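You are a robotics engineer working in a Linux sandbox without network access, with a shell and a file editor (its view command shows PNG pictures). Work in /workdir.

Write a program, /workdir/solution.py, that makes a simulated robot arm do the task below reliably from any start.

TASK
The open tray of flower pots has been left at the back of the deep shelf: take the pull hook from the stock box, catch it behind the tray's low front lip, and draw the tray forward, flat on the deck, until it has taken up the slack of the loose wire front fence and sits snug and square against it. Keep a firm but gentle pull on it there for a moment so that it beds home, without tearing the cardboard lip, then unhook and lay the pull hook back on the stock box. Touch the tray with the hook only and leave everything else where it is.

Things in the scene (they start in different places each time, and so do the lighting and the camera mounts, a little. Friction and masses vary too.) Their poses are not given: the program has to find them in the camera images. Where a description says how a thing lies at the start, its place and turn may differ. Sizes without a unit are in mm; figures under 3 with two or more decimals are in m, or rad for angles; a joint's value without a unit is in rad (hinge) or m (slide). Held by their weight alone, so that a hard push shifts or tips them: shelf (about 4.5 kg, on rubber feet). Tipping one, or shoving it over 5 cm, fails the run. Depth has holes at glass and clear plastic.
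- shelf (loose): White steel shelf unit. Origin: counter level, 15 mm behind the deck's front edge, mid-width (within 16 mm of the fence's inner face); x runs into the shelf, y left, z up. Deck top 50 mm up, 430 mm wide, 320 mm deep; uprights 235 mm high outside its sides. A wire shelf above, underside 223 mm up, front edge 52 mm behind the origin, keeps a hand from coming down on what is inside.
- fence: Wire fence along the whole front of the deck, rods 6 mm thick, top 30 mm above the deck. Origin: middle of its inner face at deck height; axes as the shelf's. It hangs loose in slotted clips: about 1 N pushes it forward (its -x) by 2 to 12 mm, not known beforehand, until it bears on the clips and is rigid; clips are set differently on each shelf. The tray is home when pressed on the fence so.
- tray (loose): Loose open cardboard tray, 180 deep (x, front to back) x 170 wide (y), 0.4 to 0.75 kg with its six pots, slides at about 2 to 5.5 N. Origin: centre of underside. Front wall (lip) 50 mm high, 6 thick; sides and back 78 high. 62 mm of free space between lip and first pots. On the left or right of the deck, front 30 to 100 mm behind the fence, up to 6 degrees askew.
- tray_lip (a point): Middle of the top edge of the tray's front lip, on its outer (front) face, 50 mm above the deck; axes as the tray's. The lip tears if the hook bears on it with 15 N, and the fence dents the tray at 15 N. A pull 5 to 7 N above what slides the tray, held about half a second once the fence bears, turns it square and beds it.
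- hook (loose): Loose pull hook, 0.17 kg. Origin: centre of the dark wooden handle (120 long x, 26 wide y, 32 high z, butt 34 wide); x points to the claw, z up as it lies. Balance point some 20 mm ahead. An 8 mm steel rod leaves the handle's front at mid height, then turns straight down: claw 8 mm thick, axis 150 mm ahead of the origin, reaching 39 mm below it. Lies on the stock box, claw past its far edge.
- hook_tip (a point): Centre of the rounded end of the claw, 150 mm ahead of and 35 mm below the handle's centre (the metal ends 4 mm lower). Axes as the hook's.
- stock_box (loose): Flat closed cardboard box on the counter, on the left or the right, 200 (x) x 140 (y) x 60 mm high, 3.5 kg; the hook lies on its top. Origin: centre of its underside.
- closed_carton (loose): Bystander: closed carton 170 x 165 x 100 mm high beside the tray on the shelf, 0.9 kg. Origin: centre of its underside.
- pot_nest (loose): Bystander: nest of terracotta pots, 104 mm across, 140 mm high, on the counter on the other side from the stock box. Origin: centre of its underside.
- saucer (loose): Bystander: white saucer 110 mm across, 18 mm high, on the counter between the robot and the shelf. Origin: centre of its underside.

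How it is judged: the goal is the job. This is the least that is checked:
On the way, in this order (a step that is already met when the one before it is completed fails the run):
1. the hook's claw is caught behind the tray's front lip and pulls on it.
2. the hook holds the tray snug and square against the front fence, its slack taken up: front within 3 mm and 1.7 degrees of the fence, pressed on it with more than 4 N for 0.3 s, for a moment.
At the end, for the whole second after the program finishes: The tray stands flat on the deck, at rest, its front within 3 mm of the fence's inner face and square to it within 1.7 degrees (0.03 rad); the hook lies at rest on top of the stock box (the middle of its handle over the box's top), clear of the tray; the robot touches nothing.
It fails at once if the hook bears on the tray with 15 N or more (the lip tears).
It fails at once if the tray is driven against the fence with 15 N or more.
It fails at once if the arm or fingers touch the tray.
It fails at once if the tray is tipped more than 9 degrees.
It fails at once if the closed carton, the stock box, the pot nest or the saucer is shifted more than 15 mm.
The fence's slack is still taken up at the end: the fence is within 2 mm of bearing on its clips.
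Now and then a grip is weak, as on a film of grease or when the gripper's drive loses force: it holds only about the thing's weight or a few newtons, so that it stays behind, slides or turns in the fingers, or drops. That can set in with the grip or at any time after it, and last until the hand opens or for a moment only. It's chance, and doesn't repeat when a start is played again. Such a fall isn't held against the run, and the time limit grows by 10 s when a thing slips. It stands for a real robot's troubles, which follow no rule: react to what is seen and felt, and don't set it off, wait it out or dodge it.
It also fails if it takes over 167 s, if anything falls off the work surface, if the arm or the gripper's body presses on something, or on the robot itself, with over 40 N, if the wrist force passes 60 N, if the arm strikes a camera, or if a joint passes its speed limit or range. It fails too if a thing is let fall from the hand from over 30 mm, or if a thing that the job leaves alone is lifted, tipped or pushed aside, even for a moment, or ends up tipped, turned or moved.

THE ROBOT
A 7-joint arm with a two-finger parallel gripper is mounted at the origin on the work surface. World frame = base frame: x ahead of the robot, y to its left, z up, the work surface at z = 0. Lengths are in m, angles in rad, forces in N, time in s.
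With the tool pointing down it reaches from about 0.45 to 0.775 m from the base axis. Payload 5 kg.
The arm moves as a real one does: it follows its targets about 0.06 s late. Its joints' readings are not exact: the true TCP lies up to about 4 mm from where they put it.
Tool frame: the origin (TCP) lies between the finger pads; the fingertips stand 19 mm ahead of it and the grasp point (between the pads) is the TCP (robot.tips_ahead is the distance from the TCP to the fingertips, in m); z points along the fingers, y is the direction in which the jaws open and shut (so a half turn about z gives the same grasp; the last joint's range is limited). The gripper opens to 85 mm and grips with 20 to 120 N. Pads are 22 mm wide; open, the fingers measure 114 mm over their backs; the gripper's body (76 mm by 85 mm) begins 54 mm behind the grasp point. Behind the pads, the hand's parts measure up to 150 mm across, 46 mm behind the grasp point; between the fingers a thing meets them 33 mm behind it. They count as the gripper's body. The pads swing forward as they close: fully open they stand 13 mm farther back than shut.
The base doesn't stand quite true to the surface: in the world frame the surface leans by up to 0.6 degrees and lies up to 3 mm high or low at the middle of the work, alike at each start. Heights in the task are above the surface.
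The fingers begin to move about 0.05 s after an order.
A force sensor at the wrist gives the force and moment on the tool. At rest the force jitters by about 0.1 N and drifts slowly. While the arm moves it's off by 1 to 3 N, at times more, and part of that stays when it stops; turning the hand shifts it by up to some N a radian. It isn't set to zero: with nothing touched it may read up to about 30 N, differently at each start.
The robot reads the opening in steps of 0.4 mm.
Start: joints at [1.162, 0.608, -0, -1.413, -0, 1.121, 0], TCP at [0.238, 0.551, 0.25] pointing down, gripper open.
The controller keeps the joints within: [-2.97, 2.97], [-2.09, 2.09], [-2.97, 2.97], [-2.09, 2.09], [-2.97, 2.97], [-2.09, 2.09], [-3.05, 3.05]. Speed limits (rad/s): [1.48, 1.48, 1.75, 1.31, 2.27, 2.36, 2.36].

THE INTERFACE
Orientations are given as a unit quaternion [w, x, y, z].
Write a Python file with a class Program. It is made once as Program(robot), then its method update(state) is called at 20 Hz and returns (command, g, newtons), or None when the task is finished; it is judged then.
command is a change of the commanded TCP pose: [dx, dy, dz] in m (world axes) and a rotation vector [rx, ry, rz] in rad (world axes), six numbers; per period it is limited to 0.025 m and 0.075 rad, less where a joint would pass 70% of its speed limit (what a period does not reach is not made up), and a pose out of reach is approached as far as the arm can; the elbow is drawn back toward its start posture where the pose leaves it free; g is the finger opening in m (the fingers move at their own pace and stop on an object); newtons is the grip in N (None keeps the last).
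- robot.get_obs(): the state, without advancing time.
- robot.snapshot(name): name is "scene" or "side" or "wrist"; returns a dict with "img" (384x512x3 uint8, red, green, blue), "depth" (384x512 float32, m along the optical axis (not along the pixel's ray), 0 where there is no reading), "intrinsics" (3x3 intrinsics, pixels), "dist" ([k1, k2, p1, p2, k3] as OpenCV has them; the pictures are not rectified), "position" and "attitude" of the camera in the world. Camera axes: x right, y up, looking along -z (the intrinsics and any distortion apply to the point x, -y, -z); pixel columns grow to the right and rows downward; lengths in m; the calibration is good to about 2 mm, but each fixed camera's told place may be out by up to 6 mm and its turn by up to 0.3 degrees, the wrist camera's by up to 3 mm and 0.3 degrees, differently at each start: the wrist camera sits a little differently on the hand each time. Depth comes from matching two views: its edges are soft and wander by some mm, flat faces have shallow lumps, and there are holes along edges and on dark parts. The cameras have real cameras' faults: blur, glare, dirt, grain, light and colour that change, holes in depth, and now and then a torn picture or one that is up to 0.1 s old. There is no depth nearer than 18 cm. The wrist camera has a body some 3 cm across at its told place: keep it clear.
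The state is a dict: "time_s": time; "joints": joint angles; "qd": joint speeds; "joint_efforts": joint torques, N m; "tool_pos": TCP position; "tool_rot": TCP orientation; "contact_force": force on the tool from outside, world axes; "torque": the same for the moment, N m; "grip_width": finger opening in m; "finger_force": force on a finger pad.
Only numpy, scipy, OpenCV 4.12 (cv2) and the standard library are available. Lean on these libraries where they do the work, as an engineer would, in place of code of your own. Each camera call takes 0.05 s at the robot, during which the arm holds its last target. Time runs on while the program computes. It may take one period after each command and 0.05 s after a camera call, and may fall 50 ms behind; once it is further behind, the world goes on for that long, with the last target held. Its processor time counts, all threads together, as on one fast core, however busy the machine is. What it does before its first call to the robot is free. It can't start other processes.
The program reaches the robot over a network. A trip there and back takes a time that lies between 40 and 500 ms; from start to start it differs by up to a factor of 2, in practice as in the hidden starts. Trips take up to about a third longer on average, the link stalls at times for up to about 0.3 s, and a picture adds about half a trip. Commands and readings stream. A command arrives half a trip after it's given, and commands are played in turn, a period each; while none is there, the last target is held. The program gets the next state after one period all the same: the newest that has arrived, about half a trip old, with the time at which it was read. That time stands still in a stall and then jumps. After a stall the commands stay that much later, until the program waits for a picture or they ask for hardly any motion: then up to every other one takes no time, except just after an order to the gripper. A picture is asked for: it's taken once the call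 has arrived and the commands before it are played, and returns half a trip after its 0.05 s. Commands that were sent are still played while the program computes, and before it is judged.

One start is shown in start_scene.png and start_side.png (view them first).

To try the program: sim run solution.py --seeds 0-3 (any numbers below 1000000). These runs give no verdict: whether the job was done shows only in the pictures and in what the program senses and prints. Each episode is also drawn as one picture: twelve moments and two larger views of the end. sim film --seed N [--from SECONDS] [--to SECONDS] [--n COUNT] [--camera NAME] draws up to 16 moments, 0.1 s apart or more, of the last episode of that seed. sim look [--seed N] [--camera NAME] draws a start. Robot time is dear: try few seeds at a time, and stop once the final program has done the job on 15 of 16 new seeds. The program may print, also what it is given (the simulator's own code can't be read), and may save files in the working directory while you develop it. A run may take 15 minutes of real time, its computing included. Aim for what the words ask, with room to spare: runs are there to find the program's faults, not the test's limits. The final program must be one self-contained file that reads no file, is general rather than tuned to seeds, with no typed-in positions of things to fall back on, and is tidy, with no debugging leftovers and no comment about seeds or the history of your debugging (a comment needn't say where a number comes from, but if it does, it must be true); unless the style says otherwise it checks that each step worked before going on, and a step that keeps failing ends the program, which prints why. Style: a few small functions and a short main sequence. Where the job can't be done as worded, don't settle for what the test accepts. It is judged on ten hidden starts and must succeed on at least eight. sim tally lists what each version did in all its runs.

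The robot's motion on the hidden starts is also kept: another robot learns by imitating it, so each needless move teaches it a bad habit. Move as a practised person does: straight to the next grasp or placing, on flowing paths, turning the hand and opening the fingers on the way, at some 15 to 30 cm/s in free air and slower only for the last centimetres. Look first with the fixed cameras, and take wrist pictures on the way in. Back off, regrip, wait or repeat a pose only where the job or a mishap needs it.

View /workdir/start_scene.png

View /workdir/start_side.png

```bash
cd /workdir; ls -la; sim --help; sim run --help; sim look --help; sim film --help; nproc; python3 -V; python3 -c "import matplotlib; print(1)"
```

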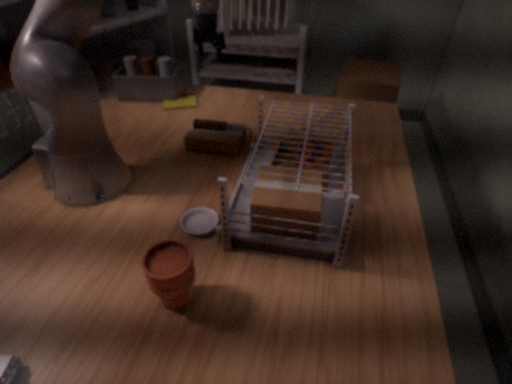

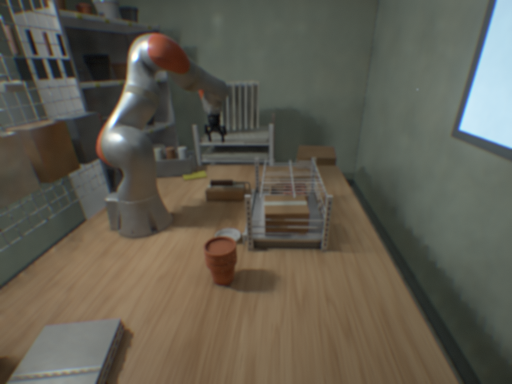

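```text
total 496
drwxr-xr-x  3 agent agent   4096 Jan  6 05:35 .
drwxr-xr-x 23 root  root    4096 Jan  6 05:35 ..
drwxr-xr-x  2 agent agent   4096 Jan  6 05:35 pics
-rw-r--r--  1 agent agent 280016 Jan  1  1970 start_scene.png
-rw-r--r--  1 agent agent 210112 Jan  1  1970 start_side.png
usage: sim [-h] {run,look,film,tally} ...

positional arguments:
  {run,look,film,tally}

options:
  -h, --help            show this help message and exit
usage: sim run [-h] [--seeds SEEDS] [--film] program

positional arguments:
  program

options:
  -h, --help     show this help message and exit
  --seeds SEEDS
  --film
usage: sim look [-h] [--seed SEED] [--camera CAMERA]

options:
  -h, --help       show this help message and exit
  --seed SEED
  --camera CAMERA
usage: sim film [-h] [--seed SEED] [--from START] [--to STOP] [--n N]
                [--camera CAMERA]

options:
  -h, --help       show this help message and exit
  --seed SEED
  --from START
  --to STOP
  --n N
  --camera CAMERA
4
Python 3.13.15
Traceback (most recent call last):
  File "<string>", line 1, in <module>
    import matplotlib; print(1)
    ^^^^^^^^^^^^^^^^^
ModuleNotFoundError: No module named 'matplotlib'
```

```bash
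cd /workdir; mkdir -p dev; cat > dev/grab.py <<'E'
import numpy as np, pickle, time, os
class Program:
    def __init__(s, robot):
        s.r=robot
        print([a for a in dir(robot) if not a.startswith('_')], robot.tips_ahead)
    def update(s, st):
        print(st)
        d={n:s.r.snapshot(n) for n in ('scene','side','wrist')}
        d['st']=st
        for n in ('scene','side','wrist'):
            print(n,{k:v for k,v in d[n].items() if k not in('img','depth')})
        print(s.r.get_obs()['time_s'])
        fn='/workdir/dev/g_%d.pkl'%time.time_ns()
        print(fn, os.getcwd())
        pickle.dump(d,open(fn,'wb'))
        return None
E
sim run dev/grab.py --seeds 0-5; ls dev pics
```

```text
seed 0: ran (3.99 s)
  peaks (forces smoothed over 0.04 s; joint_speed as a share of its limit): {'wrist_N': 0.03, 'joint_speed': 0.0}
  printed:
    ['IKError', 'get_obs', 'snapshot', 'tips_ahead'] 0.019
    {'time_s': 0.0, 'joints': array([ 1.16197922e+00,  6.07788511e-01,  3.99275470e-05, -1.41319174e+00,
            7.18019745e-08,  1.12054435e+00,  3.92476819e-05]), 'qd': array([-0.00204844, -0.00038201, -0.00212878,  0.00097912,  0.00122271,
            0.00436128,  0.00042241]), 'joint_efforts': array([ 1.63853847e-01, -5.81734988e+01, -4.36136653e-01,  2.39176089e+01,
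           -6.46348829e-01,  4.84382635e-05,  5.80814206e-02]), 'tool_pos': array([0.23849748, 0.5505715 , 0.25033096]), 'tool_rot': array([-2.82328237e-05,  8.35921694e-01,  5.48848723e-01,  2.21671085e-05]), 'contact_force': array([  5.05313445,   9.59584286, -16.06561857]), 'torque': array([ 0.22564358, -0.29107177, -0.10418201]), 'finger_force': 0.0, 'grip_width': 0.08533}
    scene {'intrinsics': array([[343.84,   0.  , 256.3 ],
           [  0.  , 343.68, 191.82],
           [  0.  ,   0.  ,   1.  ]]), 'dist': array([-0.028 ,  0.0185,  0.    ,  0.    ,  0.    ]), 'position': array([ 0.67959922, -0.75294765,  0.70055626]), 'attitude': array([0.8998372 , 0.42744833, 0.03540452, 0.07954528])}
    side {'intrinsics': array([[265.82857143,   0.        , 260.52857143],
           [  0.        , 265.82857143, 208.41428571],
           [  0.        ,   0.        ,   1.        ]]), 'dist': array([-0.0284,  0.    ,  0.    ,  0.    ,  0.    ]), 'position': array([ 0.60813465, -1.02163808,  0.60674844]), 'attitude': array([0.85378394, 0.51994121, 0.00747758, 0.02565575])}
    wrist {'intrinsics': array([[392.672,   0.   , 253.036],
           [  0.   , 392.672, 173.66 ],
           [  0.   ,   0.   ,   1.   ]]), 'dist': array([0., 0., 0., 0., 0.]), 'position': array([0.24783338, 0.63239313, 0.37352745]), 'attitude': array([ 0.9668132 , -0.15472387,  0.0317733 , -0.20080642])}
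    2.425
    /workdir/dev/g_1799214288803073838.pkl /workdir
seed 1: ran (3.95 s)
  peaks (forces smoothed over 0.04 s; joint_speed as a share of its limit): {'wrist_N': 0.03, 'joint_speed': 0.0}
  printed:
    ['IKError', 'get_obs', 'snapshot', 'tips_ahead'] 0.019
    {'time_s': 0.0, 'joints': array([ 1.16200440e+00,  6.07811587e-01,  4.81175588e-06, -1.41321680e+00,
            7.18485138e-06,  1.12061096e+00, -1.05224889e-05]), 'qd': array([-0.00171712,  0.00045941,  0.0021939 ,  0.00293918,  0.00150712,
            0.00264148,  0.00107152]), 'joint_efforts': array([ 1.72322054e-01, -5.81104873e+01, -4.05844729e-01,  2.39926170e+01,
           -5.90218988e-01,  2.42492673e-02,  5.70948300e-02]), 'tool_pos': array([0.2384869 , 0.55054056, 0.25030809]), 'tool_rot': array([ 8.96124566e-06,  8.35909886e-01,  5.48866708e-01, -2.20443257e-05]), 'contact_force': array([ 1.39685421, -9.23090418, -4.14497393]), 'torque': array([-0.09703387,  0.03198993, -0.11536096]), 'finger_force': 0.0, 'grip_width': 0.08533}
    scene {'intrinsics': array([[343.84,   0.  , 256.3 ],
           [  0.  , 343.68, 191.82],
           [  0.  ,   0.  ,   1.  ]]), 'dist': array([-0.028 ,  0.0185,  0.    ,  0.    ,  0.    ]), 'position': array([ 0.6825848 , -0.77429005,  0.66215642]), 'attitude': array([0.88909242, 0.44891538, 0.03478962, 0.08233673])}
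    side {'intrinsics': array([[265.82857143,   0.        , 260.52857143],
           [  0.        , 265.82857143, 208.41428571],
           [  0.        ,   0.        ,   1.        ]]), 'dist': array([-0.0284,  0.    ,  0.    ,  0.    ,  0.    ]), 'position': array([ 0.60762911, -1.007336  ,  0.62119104]), 'attitude': array([0.85783183, 0.51353347, 0.01749382, 0.01009374])}
    wrist {'intrinsics': array([[392.672,   0.   , 253.036],
           [  0.   , 392.672, 173.66 ],
           [  0.   ,   0.   ,   1.   ]]), 'dist': array([0., 0., 0., 0., 0.]), 'position': array([0.24783229, 0.63239372, 0.37352702]), 'attitude': array([ 0.96681317, -0.15472398,  0.03177322, -0.20080651])}
    2.4
    /workdir/dev/g_1799214288814840786.pkl /workdir
seed 2: ran (3.4 s)
  peaks (forces smoothed over 0.04 s; joint_speed as a share of its limit): {'wrist_N': 0.03, 'joint_speed': 0.0}
  printed:
    ['IKError', 'get_obs', 'snapshot', 'tips_ahead'] 0.019
    {'time_s': 0.0, 'joints': array([ 1.16203830e+00,  6.07812449e-01,  2.10065332e-05, -1.41319409e+00,
           -2.02104185e-05,  1.12063116e+00,  6.25849513e-06]), 'qd': array([ 0.00162964,  0.0013634 ,  0.00110543, -0.00067265,  0.00122742,
            0.00148542,  0.00037115]), 'joint_efforts': array([ 1.62717096e-01, -5.81683247e+01, -5.00020393e-01,  2.39169216e+01,
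           -6.29086157e-01,  4.32493881e-03, -1.00754748e-02]), 'tool_pos': array([0.23846815, 0.55055365, 0.25031576]), 'tool_rot': array([ 1.49519243e-05,  8.35898270e-01,  5.48884398e-01, -1.71219972e-05]), 'contact_force': array([ -0.3788494 ,  -3.4493846 , -13.80914345]), 'torque': array([ 0.13169812,  0.18454982, -0.05062541]), 'finger_force': 0.0, 'grip_width': 0.08533}
    scene {'intrinsics': array([[343.84,   0.  , 256.3 ],
           [  0.  , 343.68, 191.82],
           [  0.  ,   0.  ,   1.  ]]), 'dist': array([-0.028 ,  0.0185,  0.    ,  0.    ,  0.    ]), 'position': array([ 0.6989785 , -0.74676437,  0.68643382]), 'attitude': array([0.90079657, 0.42573059, 0.04364732, 0.07357935])}
    side {'intrinsics': array([[265.82857143,   0.        , 260.52857143],
           [  0.        , 265.82857143, 208.41428571],
           [  0.        ,   0.        ,   1.        ]]), 'dist': array([-0.0284,  0.    ,  0.    ,  0.    ,  0.    ]), 'position': array([ 0.60379367, -1.00344519,  0.64293603]), 'attitude': array([0.86406392, 0.50285846, 0.0028565 , 0.02277601])}
    wrist {'intrinsics': array([[392.672,   0.   , 253.036],
           [  0.   , 392.672, 173.66 ],
           [  0.   ,   0.   ,   1.   ]]), 'dist': array([0., 0., 0., 0., 0.]), 'position': array([0.24783395, 0.63239245, 0.37352858]), 'attitude': array([ 0.96681322, -0.15472387,  0.0317731 , -0.20080634])}
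    1.875
    /workdir/dev/g_1799214288201460907.pkl /workdir
seed 3: ran (3.23 s)
  peaks (forces smoothed over 0.04 s; joint_speed as a share of its limit): {'wrist_N': 0.03, 'joint_speed': 0.0}
  printed:
    ['IKError', 'get_obs', 'snapshot', 'tips_ahead'] 0.019
    {'time_s': 0.0, 'joints': array([ 1.16201387e+00,  6.07807918e-01, -4.14313217e-06, -1.41319695e+00,
            4.10745020e-05,  1.12059769e+00,  1.41984754e-05]), 'qd': array([ 4.46973399e-04,  1.81056336e-03, -6.99485838e-04, -1.45120836e-04,
            1.29736306e-04, -4.56886088e-04,  7.56896833e-05]), 'joint_efforts': array([ 2.26690189e-01, -5.81414167e+01, -4.67122785e-01,  2.38593762e+01,
           -6.30724341e-01,  4.08983923e-02,  7.02455987e-02]), 'tool_pos': array([0.23848362, 0.5505563 , 0.25031744]), 'tool_rot': array([-1.17507481e-05,  8.35920135e-01,  5.48851098e-01, -1.36377239e-05]), 'contact_force': array([4.55449732, 0.04551694, 0.55000687]), 'torque': array([ 0.00270977, -0.0628844 , -0.03404972]), 'finger_force': 0.0, 'grip_width': 0.08533}
    scene {'intrinsics': array([[343.84,   0.  , 256.3 ],
           [  0.  , 343.68, 191.82],
           [  0.  ,   0.  ,   1.  ]]), 'dist': array([-0.028 ,  0.0185,  0.    ,  0.    ,  0.    ]), 'position': array([ 0.69819603, -0.76220745,  0.6876761 ]), 'attitude': array([0.89883407, 0.42845377, 0.03888762, 0.08374032])}
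    side {'intrinsics': array([[265.82857143,   0.        , 260.52857143],
           [  0.        , 265.82857143, 208.41428571],
           [  0.        ,   0.        ,   1.        ]]), 'dist': array([-0.0284,  0.    ,  0.    ,  0.    ,  0.    ]), 'position': array([ 0.58767775, -0.99778498,  0.60738593]), 'attitude': array([0.85539792, 0.51741379, 0.00581572, 0.02331388])}
    wrist {'intrinsics': array([[392.672,   0.   , 253.036],
           [  0.   , 392.672, 173.66 ],
           [  0.   ,   0.   ,   1.   ]]), 'dist': array([0., 0., 0., 0., 0.]), 'position': array([0.24783387, 0.63239304, 0.37352691]), 'attitude': array([ 0.96681319, -0.15472401,  0.03177316, -0.20080636])}
    1.7083
    /workdir/dev/g_1799214288129328186.pkl /workdir
seed 4: ran (3.81 s)
  peaks (forces smoothed over 0.04 s; joint_speed as a share of its limit): {'wrist_N': 0.03, 'joint_speed': 0.0}
  printed:
    ['IKError', 'get_obs', 'snapshot', 'tips_ahead'] 0.019
    {'time_s': 0.0, 'joints': array([ 1.16201034e+00,  6.07812647e-01,  1.38961219e-05, -1.41317676e+00,
            1.24373948e-05,  1.12059597e+00, -4.04436166e-05]), 'qd': array([-4.37812587e-04, -4.49803011e-04, -1.29252574e-03,  1.51346936e-03,
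            9.98701572e-04,  4.67830806e-04,  6.98152076e-05]), 'joint_efforts': array([ 1.85329866e-01, -5.82193202e+01, -4.90149230e-01,  2.39284772e+01,
           -6.59389052e-01,  8.72782910e-02, -2.53400017e-02]), 'tool_pos': array([0.23848664, 0.55056495, 0.25032188]), 'tool_rot': array([-9.99428051e-06,  8.35898626e-01,  5.48883855e-01, -2.20918285e-06]), 'contact_force': array([-11.40750622,  -1.01216597,  -3.41722311]), 'torque': array([ 0.01362017,  0.3518834 , -0.1231947 ]), 'finger_force': 0.0, 'grip_width': 0.08533}
    scene {'intrinsics': array([[343.84,   0.  , 256.3 ],
           [  0.  , 343.68, 191.82],
           [  0.  ,   0.  ,   1.  ]]), 'dist': array([-0.028 ,  0.0185,  0.    ,  0.    ,  0.    ]), 'position': array([ 0.69576909, -0.73712393,  0.68735093]), 'attitude': array([0.89410034, 0.43611302, 0.04719621, 0.09034678])}
    side {'intrinsics': array([[265.82857143,   0.        , 260.52857143],
           [  0.        , 265.82857143, 208.41428571],
           [  0.        ,   0.        ,   1.        ]]), 'dist': array([-0.0284,  0.    ,  0.    ,  0.    ,  0.    ]), 'position': array([ 0.62318944, -1.03450618,  0.63576144]), 'attitude': array([0.85620354, 0.51463062, 0.02048916, 0.04063269])}
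    wrist {'intrinsics': array([[392.672,   0.   , 253.036],
           [  0.   , 392.672, 173.66 ],
           [  0.   ,   0.   ,   1.   ]]), 'dist': array([0., 0., 0., 0., 0.]), 'position': array([0.24783099, 0.63239438, 0.37352688]), 'attitude': array([ 0.9668132 , -0.1547239 ,  0.03177319, -0.20080643])}
    2.2417
    /workdir/dev/g_1799214294232371881.pkl /workdir
seed 5: ran (3.94 s)
  peaks (forces smoothed over 0.04 s; joint_speed as a share of its limit): {'wrist_N': 0.03, 'joint_speed': 0.0}
  printed:
    ['IKError', 'get_obs', 'snapshot', 'tips_ahead'] 0.019
    {'time_s': 0.0, 'joints': array([ 1.16201577e+00,  6.07785947e-01,  7.34876970e-06, -1.41323535e+00,
            1.72207425e-05,  1.12056433e+00, -4.80700865e-05]), 'qd': array([-0.00089403, -0.00145206,  0.00043662,  0.0009438 ,  0.00112843,
           -0.00193589, -0.00124381]), 'joint_efforts': array([ 2.11611803e-01, -5.82346247e+01, -4.32398196e-01,  2.38303723e+01,
           -6.70759626e-01, -1.13238640e-02,  8.37954594e-02]), 'tool_pos': array([0.23847999, 0.55055168, 0.2503168 ]), 'tool_rot': array([-1.01625686e-05,  8.35897089e-01,  5.48886197e-01, -2.46967951e-06]), 'contact_force': array([  2.14746988, -11.26902951,  -2.22093077]), 'torque': array([-0.67710325, -0.21871335,  0.46509384]), 'finger_force': 0.0, 'grip_width': 0.08533}
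    scene {'intrinsics': array([[343.84,   0.  , 256.3 ],
           [  0.  , 343.68, 191.82],
           [  0.  ,   0.  ,   1.  ]]), 'dist': array([-0.028 ,  0.0185,  0.    ,  0.    ,  0.    ]), 'position': array([ 0.68600157, -0.76512624,  0.68643916]), 'attitude': array([0.89464769, 0.43843956, 0.02791819, 0.08122094])}
    side {'intrinsics': array([[265.82857143,   0.        , 260.52857143],
           [  0.        , 265.82857143, 208.41428571],
           [  0.        ,   0.        ,   1.        ]]), 'dist': array([-0.0284,  0.    ,  0.    ,  0.    ,  0.    ]), 'position': array([ 0.59062721, -1.01065703,  0.62654491]), 'attitude': array([0.85388771, 0.52015285, 0.01538609, 0.00894737])}
    wrist {'intrinsics': array([[392.672,   0.   , 253.036],
           [  0.   , 392.672, 173.66 ],
           [  0.   ,   0.   ,   1.   ]]), 'dist': array([0., 0., 0., 0., 0.]), 'position': array([0.24783491, 0.63239194, 0.37352862]), 'attitude': array([ 0.96681321, -0.15472397,  0.0317731 , -0.20080633])}
    2.3667
    /workdir/dev/g_1799214294202350319.pkl /workdir
6 run
dev:
g_1799214288129328186.pkl
g_1799214288201460907.pkl
g_1799214288803073838.pkl
g_1799214288814840786.pkl
g_1799214294202350319.pkl
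g_1799214294232371881.pkl
grab.py

pics:
```

```bash
cd /workdir/dev; mv g_1799214288803073838.pkl g0.pkl; mv g_1799214288814840786.pkl g1.pkl; mv g_1799214288201460907.pkl g2.pkl; mv g_1799214288129328186.pkl g3.pkl; mv g_1799214294232371881.pkl g4.pkl; mv g_1799214294202350319.pkl g5.pkl
cat > u.py <<'E'
import numpy as np, cv2, pickle
from scipy.spatial.transform import Rotation as Rot
def R(q): return Rot.from_quat(np.roll(q,-1)).as_matrix()
def cloud(s):
    h,w=s['depth'].shape
    uv=np.stack(np.meshgrid(np.arange(w),np.arange(h)),-1).reshape(-1,1,2).astype(np.float32)
    n=cv2.undistortPoints(uv,s['intrinsics'],s['dist']).reshape(-1,2)
    d=s['depth'].ravel()
    P=np.c_[n[:,0]*d,-n[:,1]*d,-d]@R(s['attitude']).T+s['position']
    return P[d>0], s['img'].reshape(-1,3)[d>0]
def top(P,C,x0=0.1,x1=1.1,y0=-0.6,y1=0.7,res=0.002,zmax=0.26,zlo=0):
    H=int((x1-x0)/res);W=int((y1-y0)/res)
    m=(P[:,2]<zmax);P=P[m];C=C[m]
    o=np.argsort(P[:,2]);P=P[o];C=C[o]
    i=((x1-P[:,0])/res).astype(int);j=((y1-P[:,1])/res).astype(int)
    m=(i>=0)&(i<H)&(j>=0)&(j<W)
    a=np.zeros((H,W,3),np.uint8);b=a.copy()
    a[i[m],j[m]]=C[m]
    b[i[m],j[m]]=cv2.applyColorMap(np.clip((P[m,2]-zlo)/(zmax-zlo)*255,0,255).astype(np.uint8)[:,None],cv2.COLORMAP_TURBO)[:,0,::-1]
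    return a,b
def save(n,im): cv2.imwrite(n,np.ascontiguousarray(im[...,::-1]))
def dcol(d,lo,hi):
    c=cv2.applyColorMap(np.clip((d-lo)/(hi-lo)*255,0,255).astype(np.uint8),cv2.COLORMAP_TURBO)[...,::-1].copy();c[d==0]=0;return c
E
python3 -c "
from u import *
D=[pickle.load(open(f'g{i}.pkl','rb')) for i in range(6)]
save('a.png',np.vstack([np.hstack([d[n]['img'] for n in ('scene','side','wrist')]+[dcol(d['scene']['depth'],.6,1.6)]) for d in D[:5]]))
rows=[]
for d in D[:3]:
    rows.append(np.hstack([x for n in ('scene','side') for x in top(*cloud(d[n]),res=0.003)]))
save('b.png',np.vstack(rows))
"
```

View /workdir/dev/a.png

View /workdir/dev/b.png

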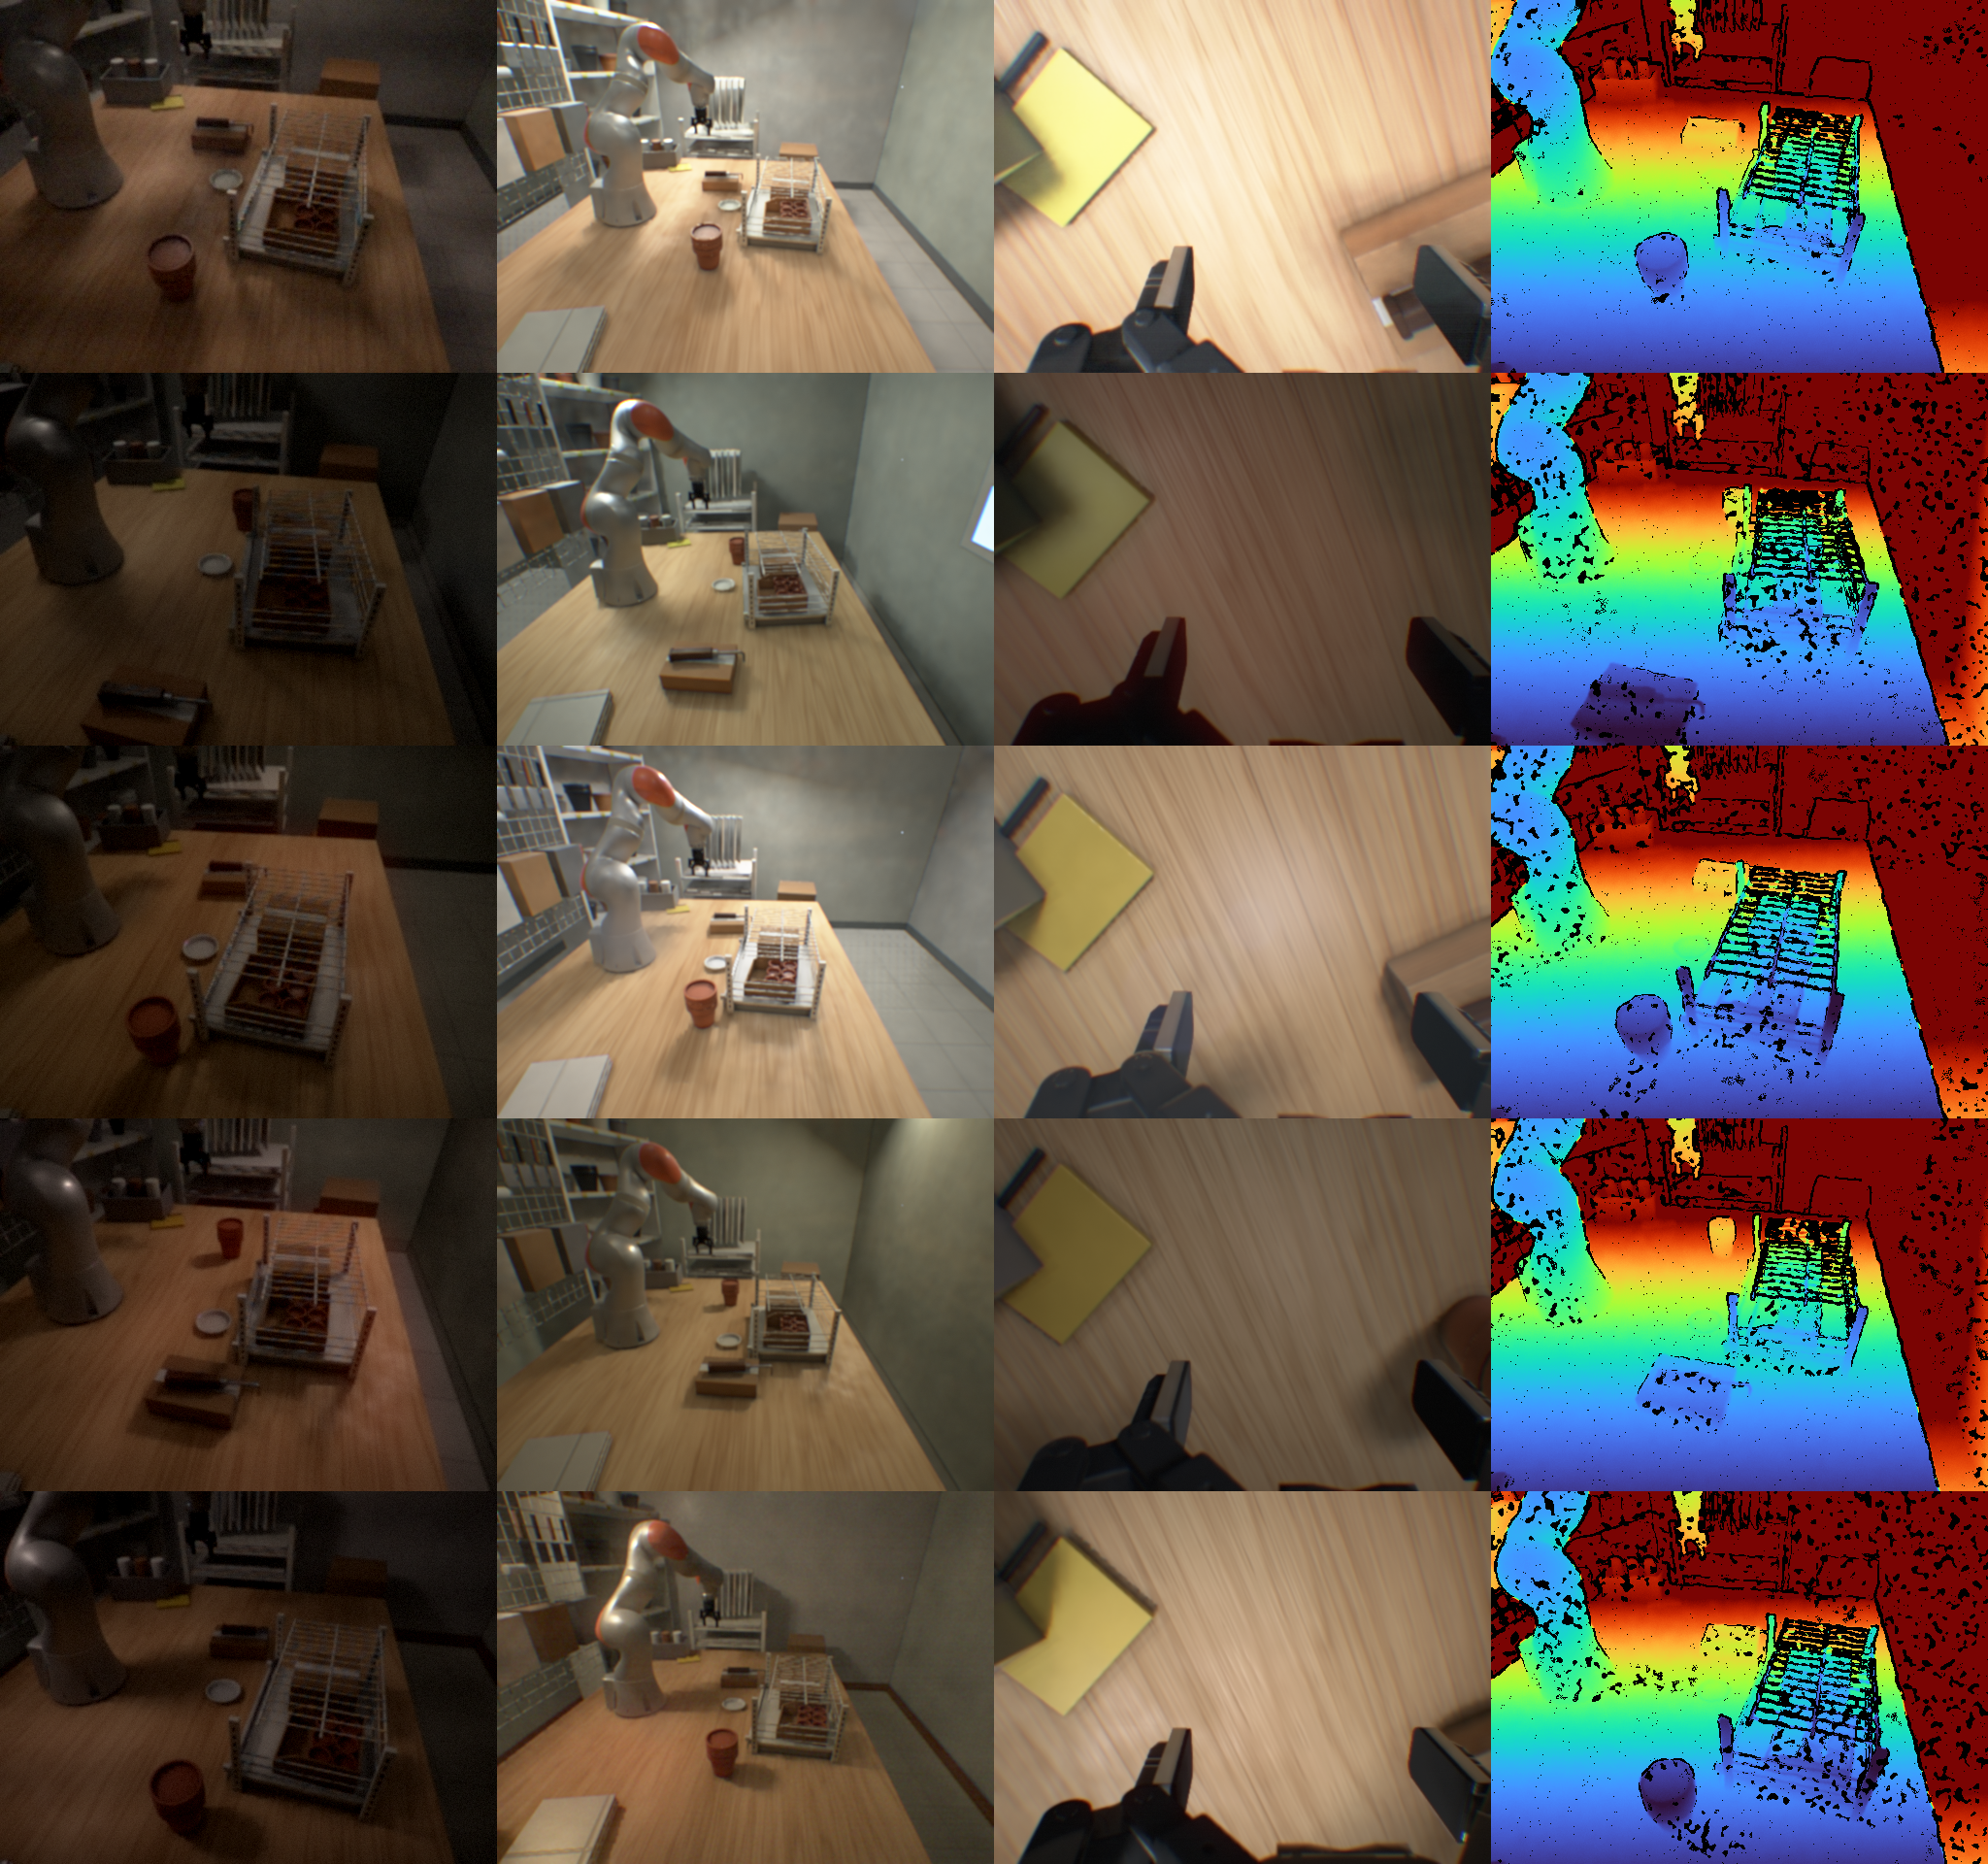

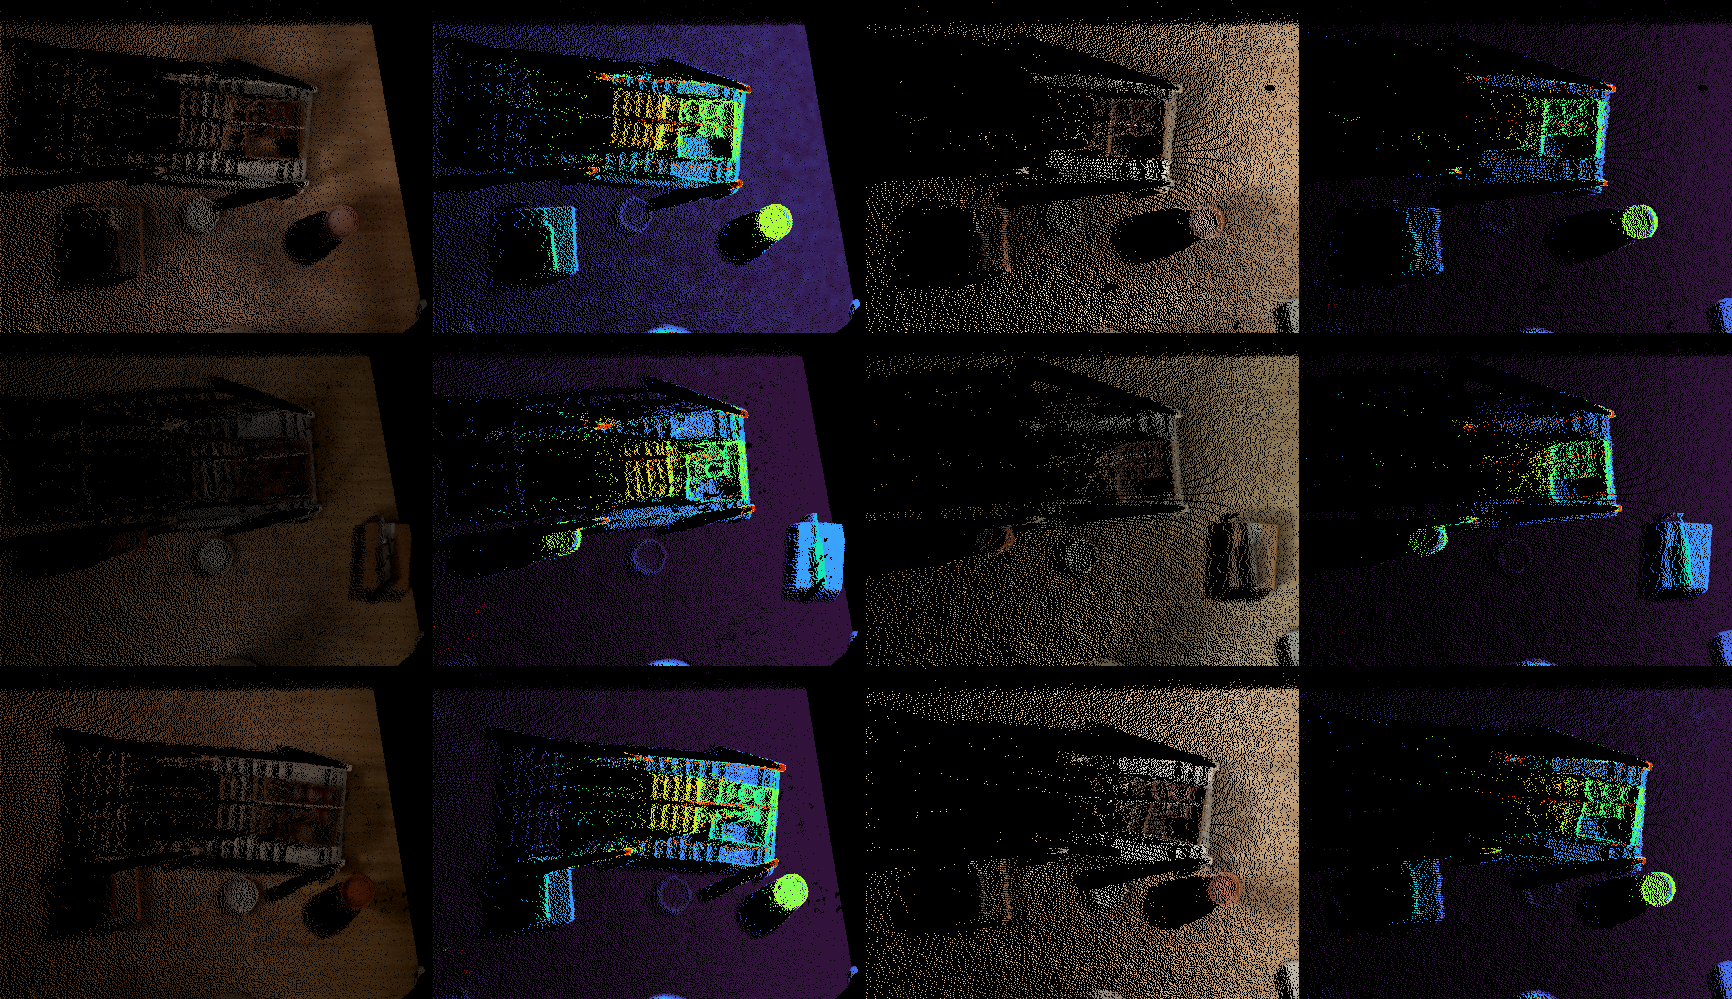

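```bash
cd /workdir; cat > dev/grab.py <<'E'
import numpy as np, pickle, time, os
class Program:
    def __init__(s, robot): s.r=robot
    def update(s, st):
        d={n:s.r.snapshot(n) for n in ('scene','side')}
        fn='/workdir/dev/g_%d.pkl'%time.time_ns()
        print('FILE',fn)
        pickle.dump(d,open(fn,'wb'))
        return None
E
cat > dev/run.sh <<'E'
#!/bin/bash
# run.sh prog seeds prefix
cd /workdir
sim run $1 --seeds $2 > dev/last.txt
awk -v p=$3 '/^seed/{s=$2;sub(":","",s)} /FILE/{system("mv "$2" dev/"p s".pkl")}' dev/last.txt
grep -v FILE dev/last.txt
E
chmod +x dev/run.sh; dev/run.sh dev/grab.py 6-15 g | grep -c ran
cd dev; cat >> u.py <<'E'
def level(s):
    P,C=cloud(s); c=s['position']
    m=(abs(P[:,2])<0.04)&(P[:,0]>0.2)&(P[:,0]<0.95)&(abs(P[:,1])<0.6)
    Q=P[m]
    for t in (0.02,0.01,0.006,0.005):
        A=np.c_[Q[:,0]-.5,Q[:,1],np.ones(len(Q))]; k=np.linalg.lstsq(A,Q[:,2],rcond=None)[0]; r=A@k-Q[:,2]; Q=Q[abs(r)<t]
    return k,r.std()
E
python3 -c "
from u import *
D=[pickle.load(open(f'g{i}.pkl','rb')) for i in range(16)]
np.set_printoptions(precision=4,suppress=True)
for d in D: print(level(d['scene']),level(d['side']))
def g(im): return np.clip(im*(200/np.percentile(im,99)),0,255).astype(np.uint8)
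save('a.png',np.vstack([np.hstack([g(d['scene']['img']) for d in D[i*4:i*4+4]]) for i in range(4)]))
"
```

View /workdir/dev/a.png

```text
10
(array([0.0008, 0.0062, 0.0074]), np.float64(0.0017531792303339731)) (array([ 0.0008,  0.0056, -0.0034]), np.float64(0.0019655664553697902))
(array([ 0.006 ,  0.0046, -0.0022]), np.float64(0.001703730721297414)) (array([ 0.0027,  0.0016, -0.007 ]), np.float64(0.002060239900875999))
(array([ 0.0056,  0.0074, -0.0042]), np.float64(0.0017647470893853124)) (array([ 0.0099,  0.0043, -0.0017]), np.float64(0.0020260058433628314))
(array([ 0.0062,  0.0006, -0.0069]), np.float64(0.0017387864611702376)) (array([ 0.0055, -0.004 , -0.007 ]), np.float64(0.00200010504825219))
(array([0.0024, 0.0036, 0.0001]), np.float64(0.0017821567345763529)) (array([ 0.0032,  0.0052, -0.0036]), np.float64(0.002081466971232716))
(array([ 0.0028,  0.0006, -0.0049]), np.float64(0.0017344989535001854)) (array([0.0058, 0.0055, 0.0018]), np.float64(0.002025519504494151))
(array([ 0.0074,  0.0025, -0.0004]), np.float64(0.0017397517370323623)) (array([ 0.0086,  0.0018, -0.0029]), np.float64(0.0019793304893261686))
(array([ 0.0019,  0.0036, -0.0015]), np.float64(0.0017055583632418006)) (array([ 0.0048,  0.0026, -0.0023]), np.float64(0.0020918146562374854))
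(array([ 0.0077, -0.0007, -0.0086]), np.float64(0.0016532093614096371)) (array([ 0.0027, -0.0003, -0.0046]), np.float64(0.002082028742362958))
(array([0.0065, 0.0074, 0.0011]), np.float64(0.0017519386109722003)) (array([ 0.0026,  0.0072, -0.0035]), np.float64(0.0020553854508952077))
(array([ 0.0084,  0.0043, -0.0013]), np.float64(0.0017115565991776636)) (array([0.0021, 0.0064, 0.002 ]), np.float64(0.002041078548400779))
(array([ 0.0024,  0.0018, -0.0066]), np.float64(0.0017628618438991052)) (array([0.0049, 0.0043, 0.0041]), np.float64(0.0020627804199723305))
(array([ 0.0091, -0.0009, -0.0098]), np.float64(0.0017243512383421302)) (array([ 0.0045,  0.0016, -0.0009]), np.float64(0.0020717077516670263))
(array([ 0.0079,  0.0019, -0.0051]), np.float64(0.0017492456478614183)) (array([ 0.0002,  0.003 , -0.0017]), np.float64(0.0020638754189045943))
(array([0.0065, 0.007 , 0.0004]), np.float64(0.001720960893142394)) (array([ 0.0066,  0.0005, -0.006 ]), np.float64(0.0020495642189962953))
(array([ 0.0062,  0.0063, -0.0043]), np.float64(0.0017122734522281283)) (array([ 0.0029,  0.0015, -0.0064]), np.float64(0.002121274060627269))
```

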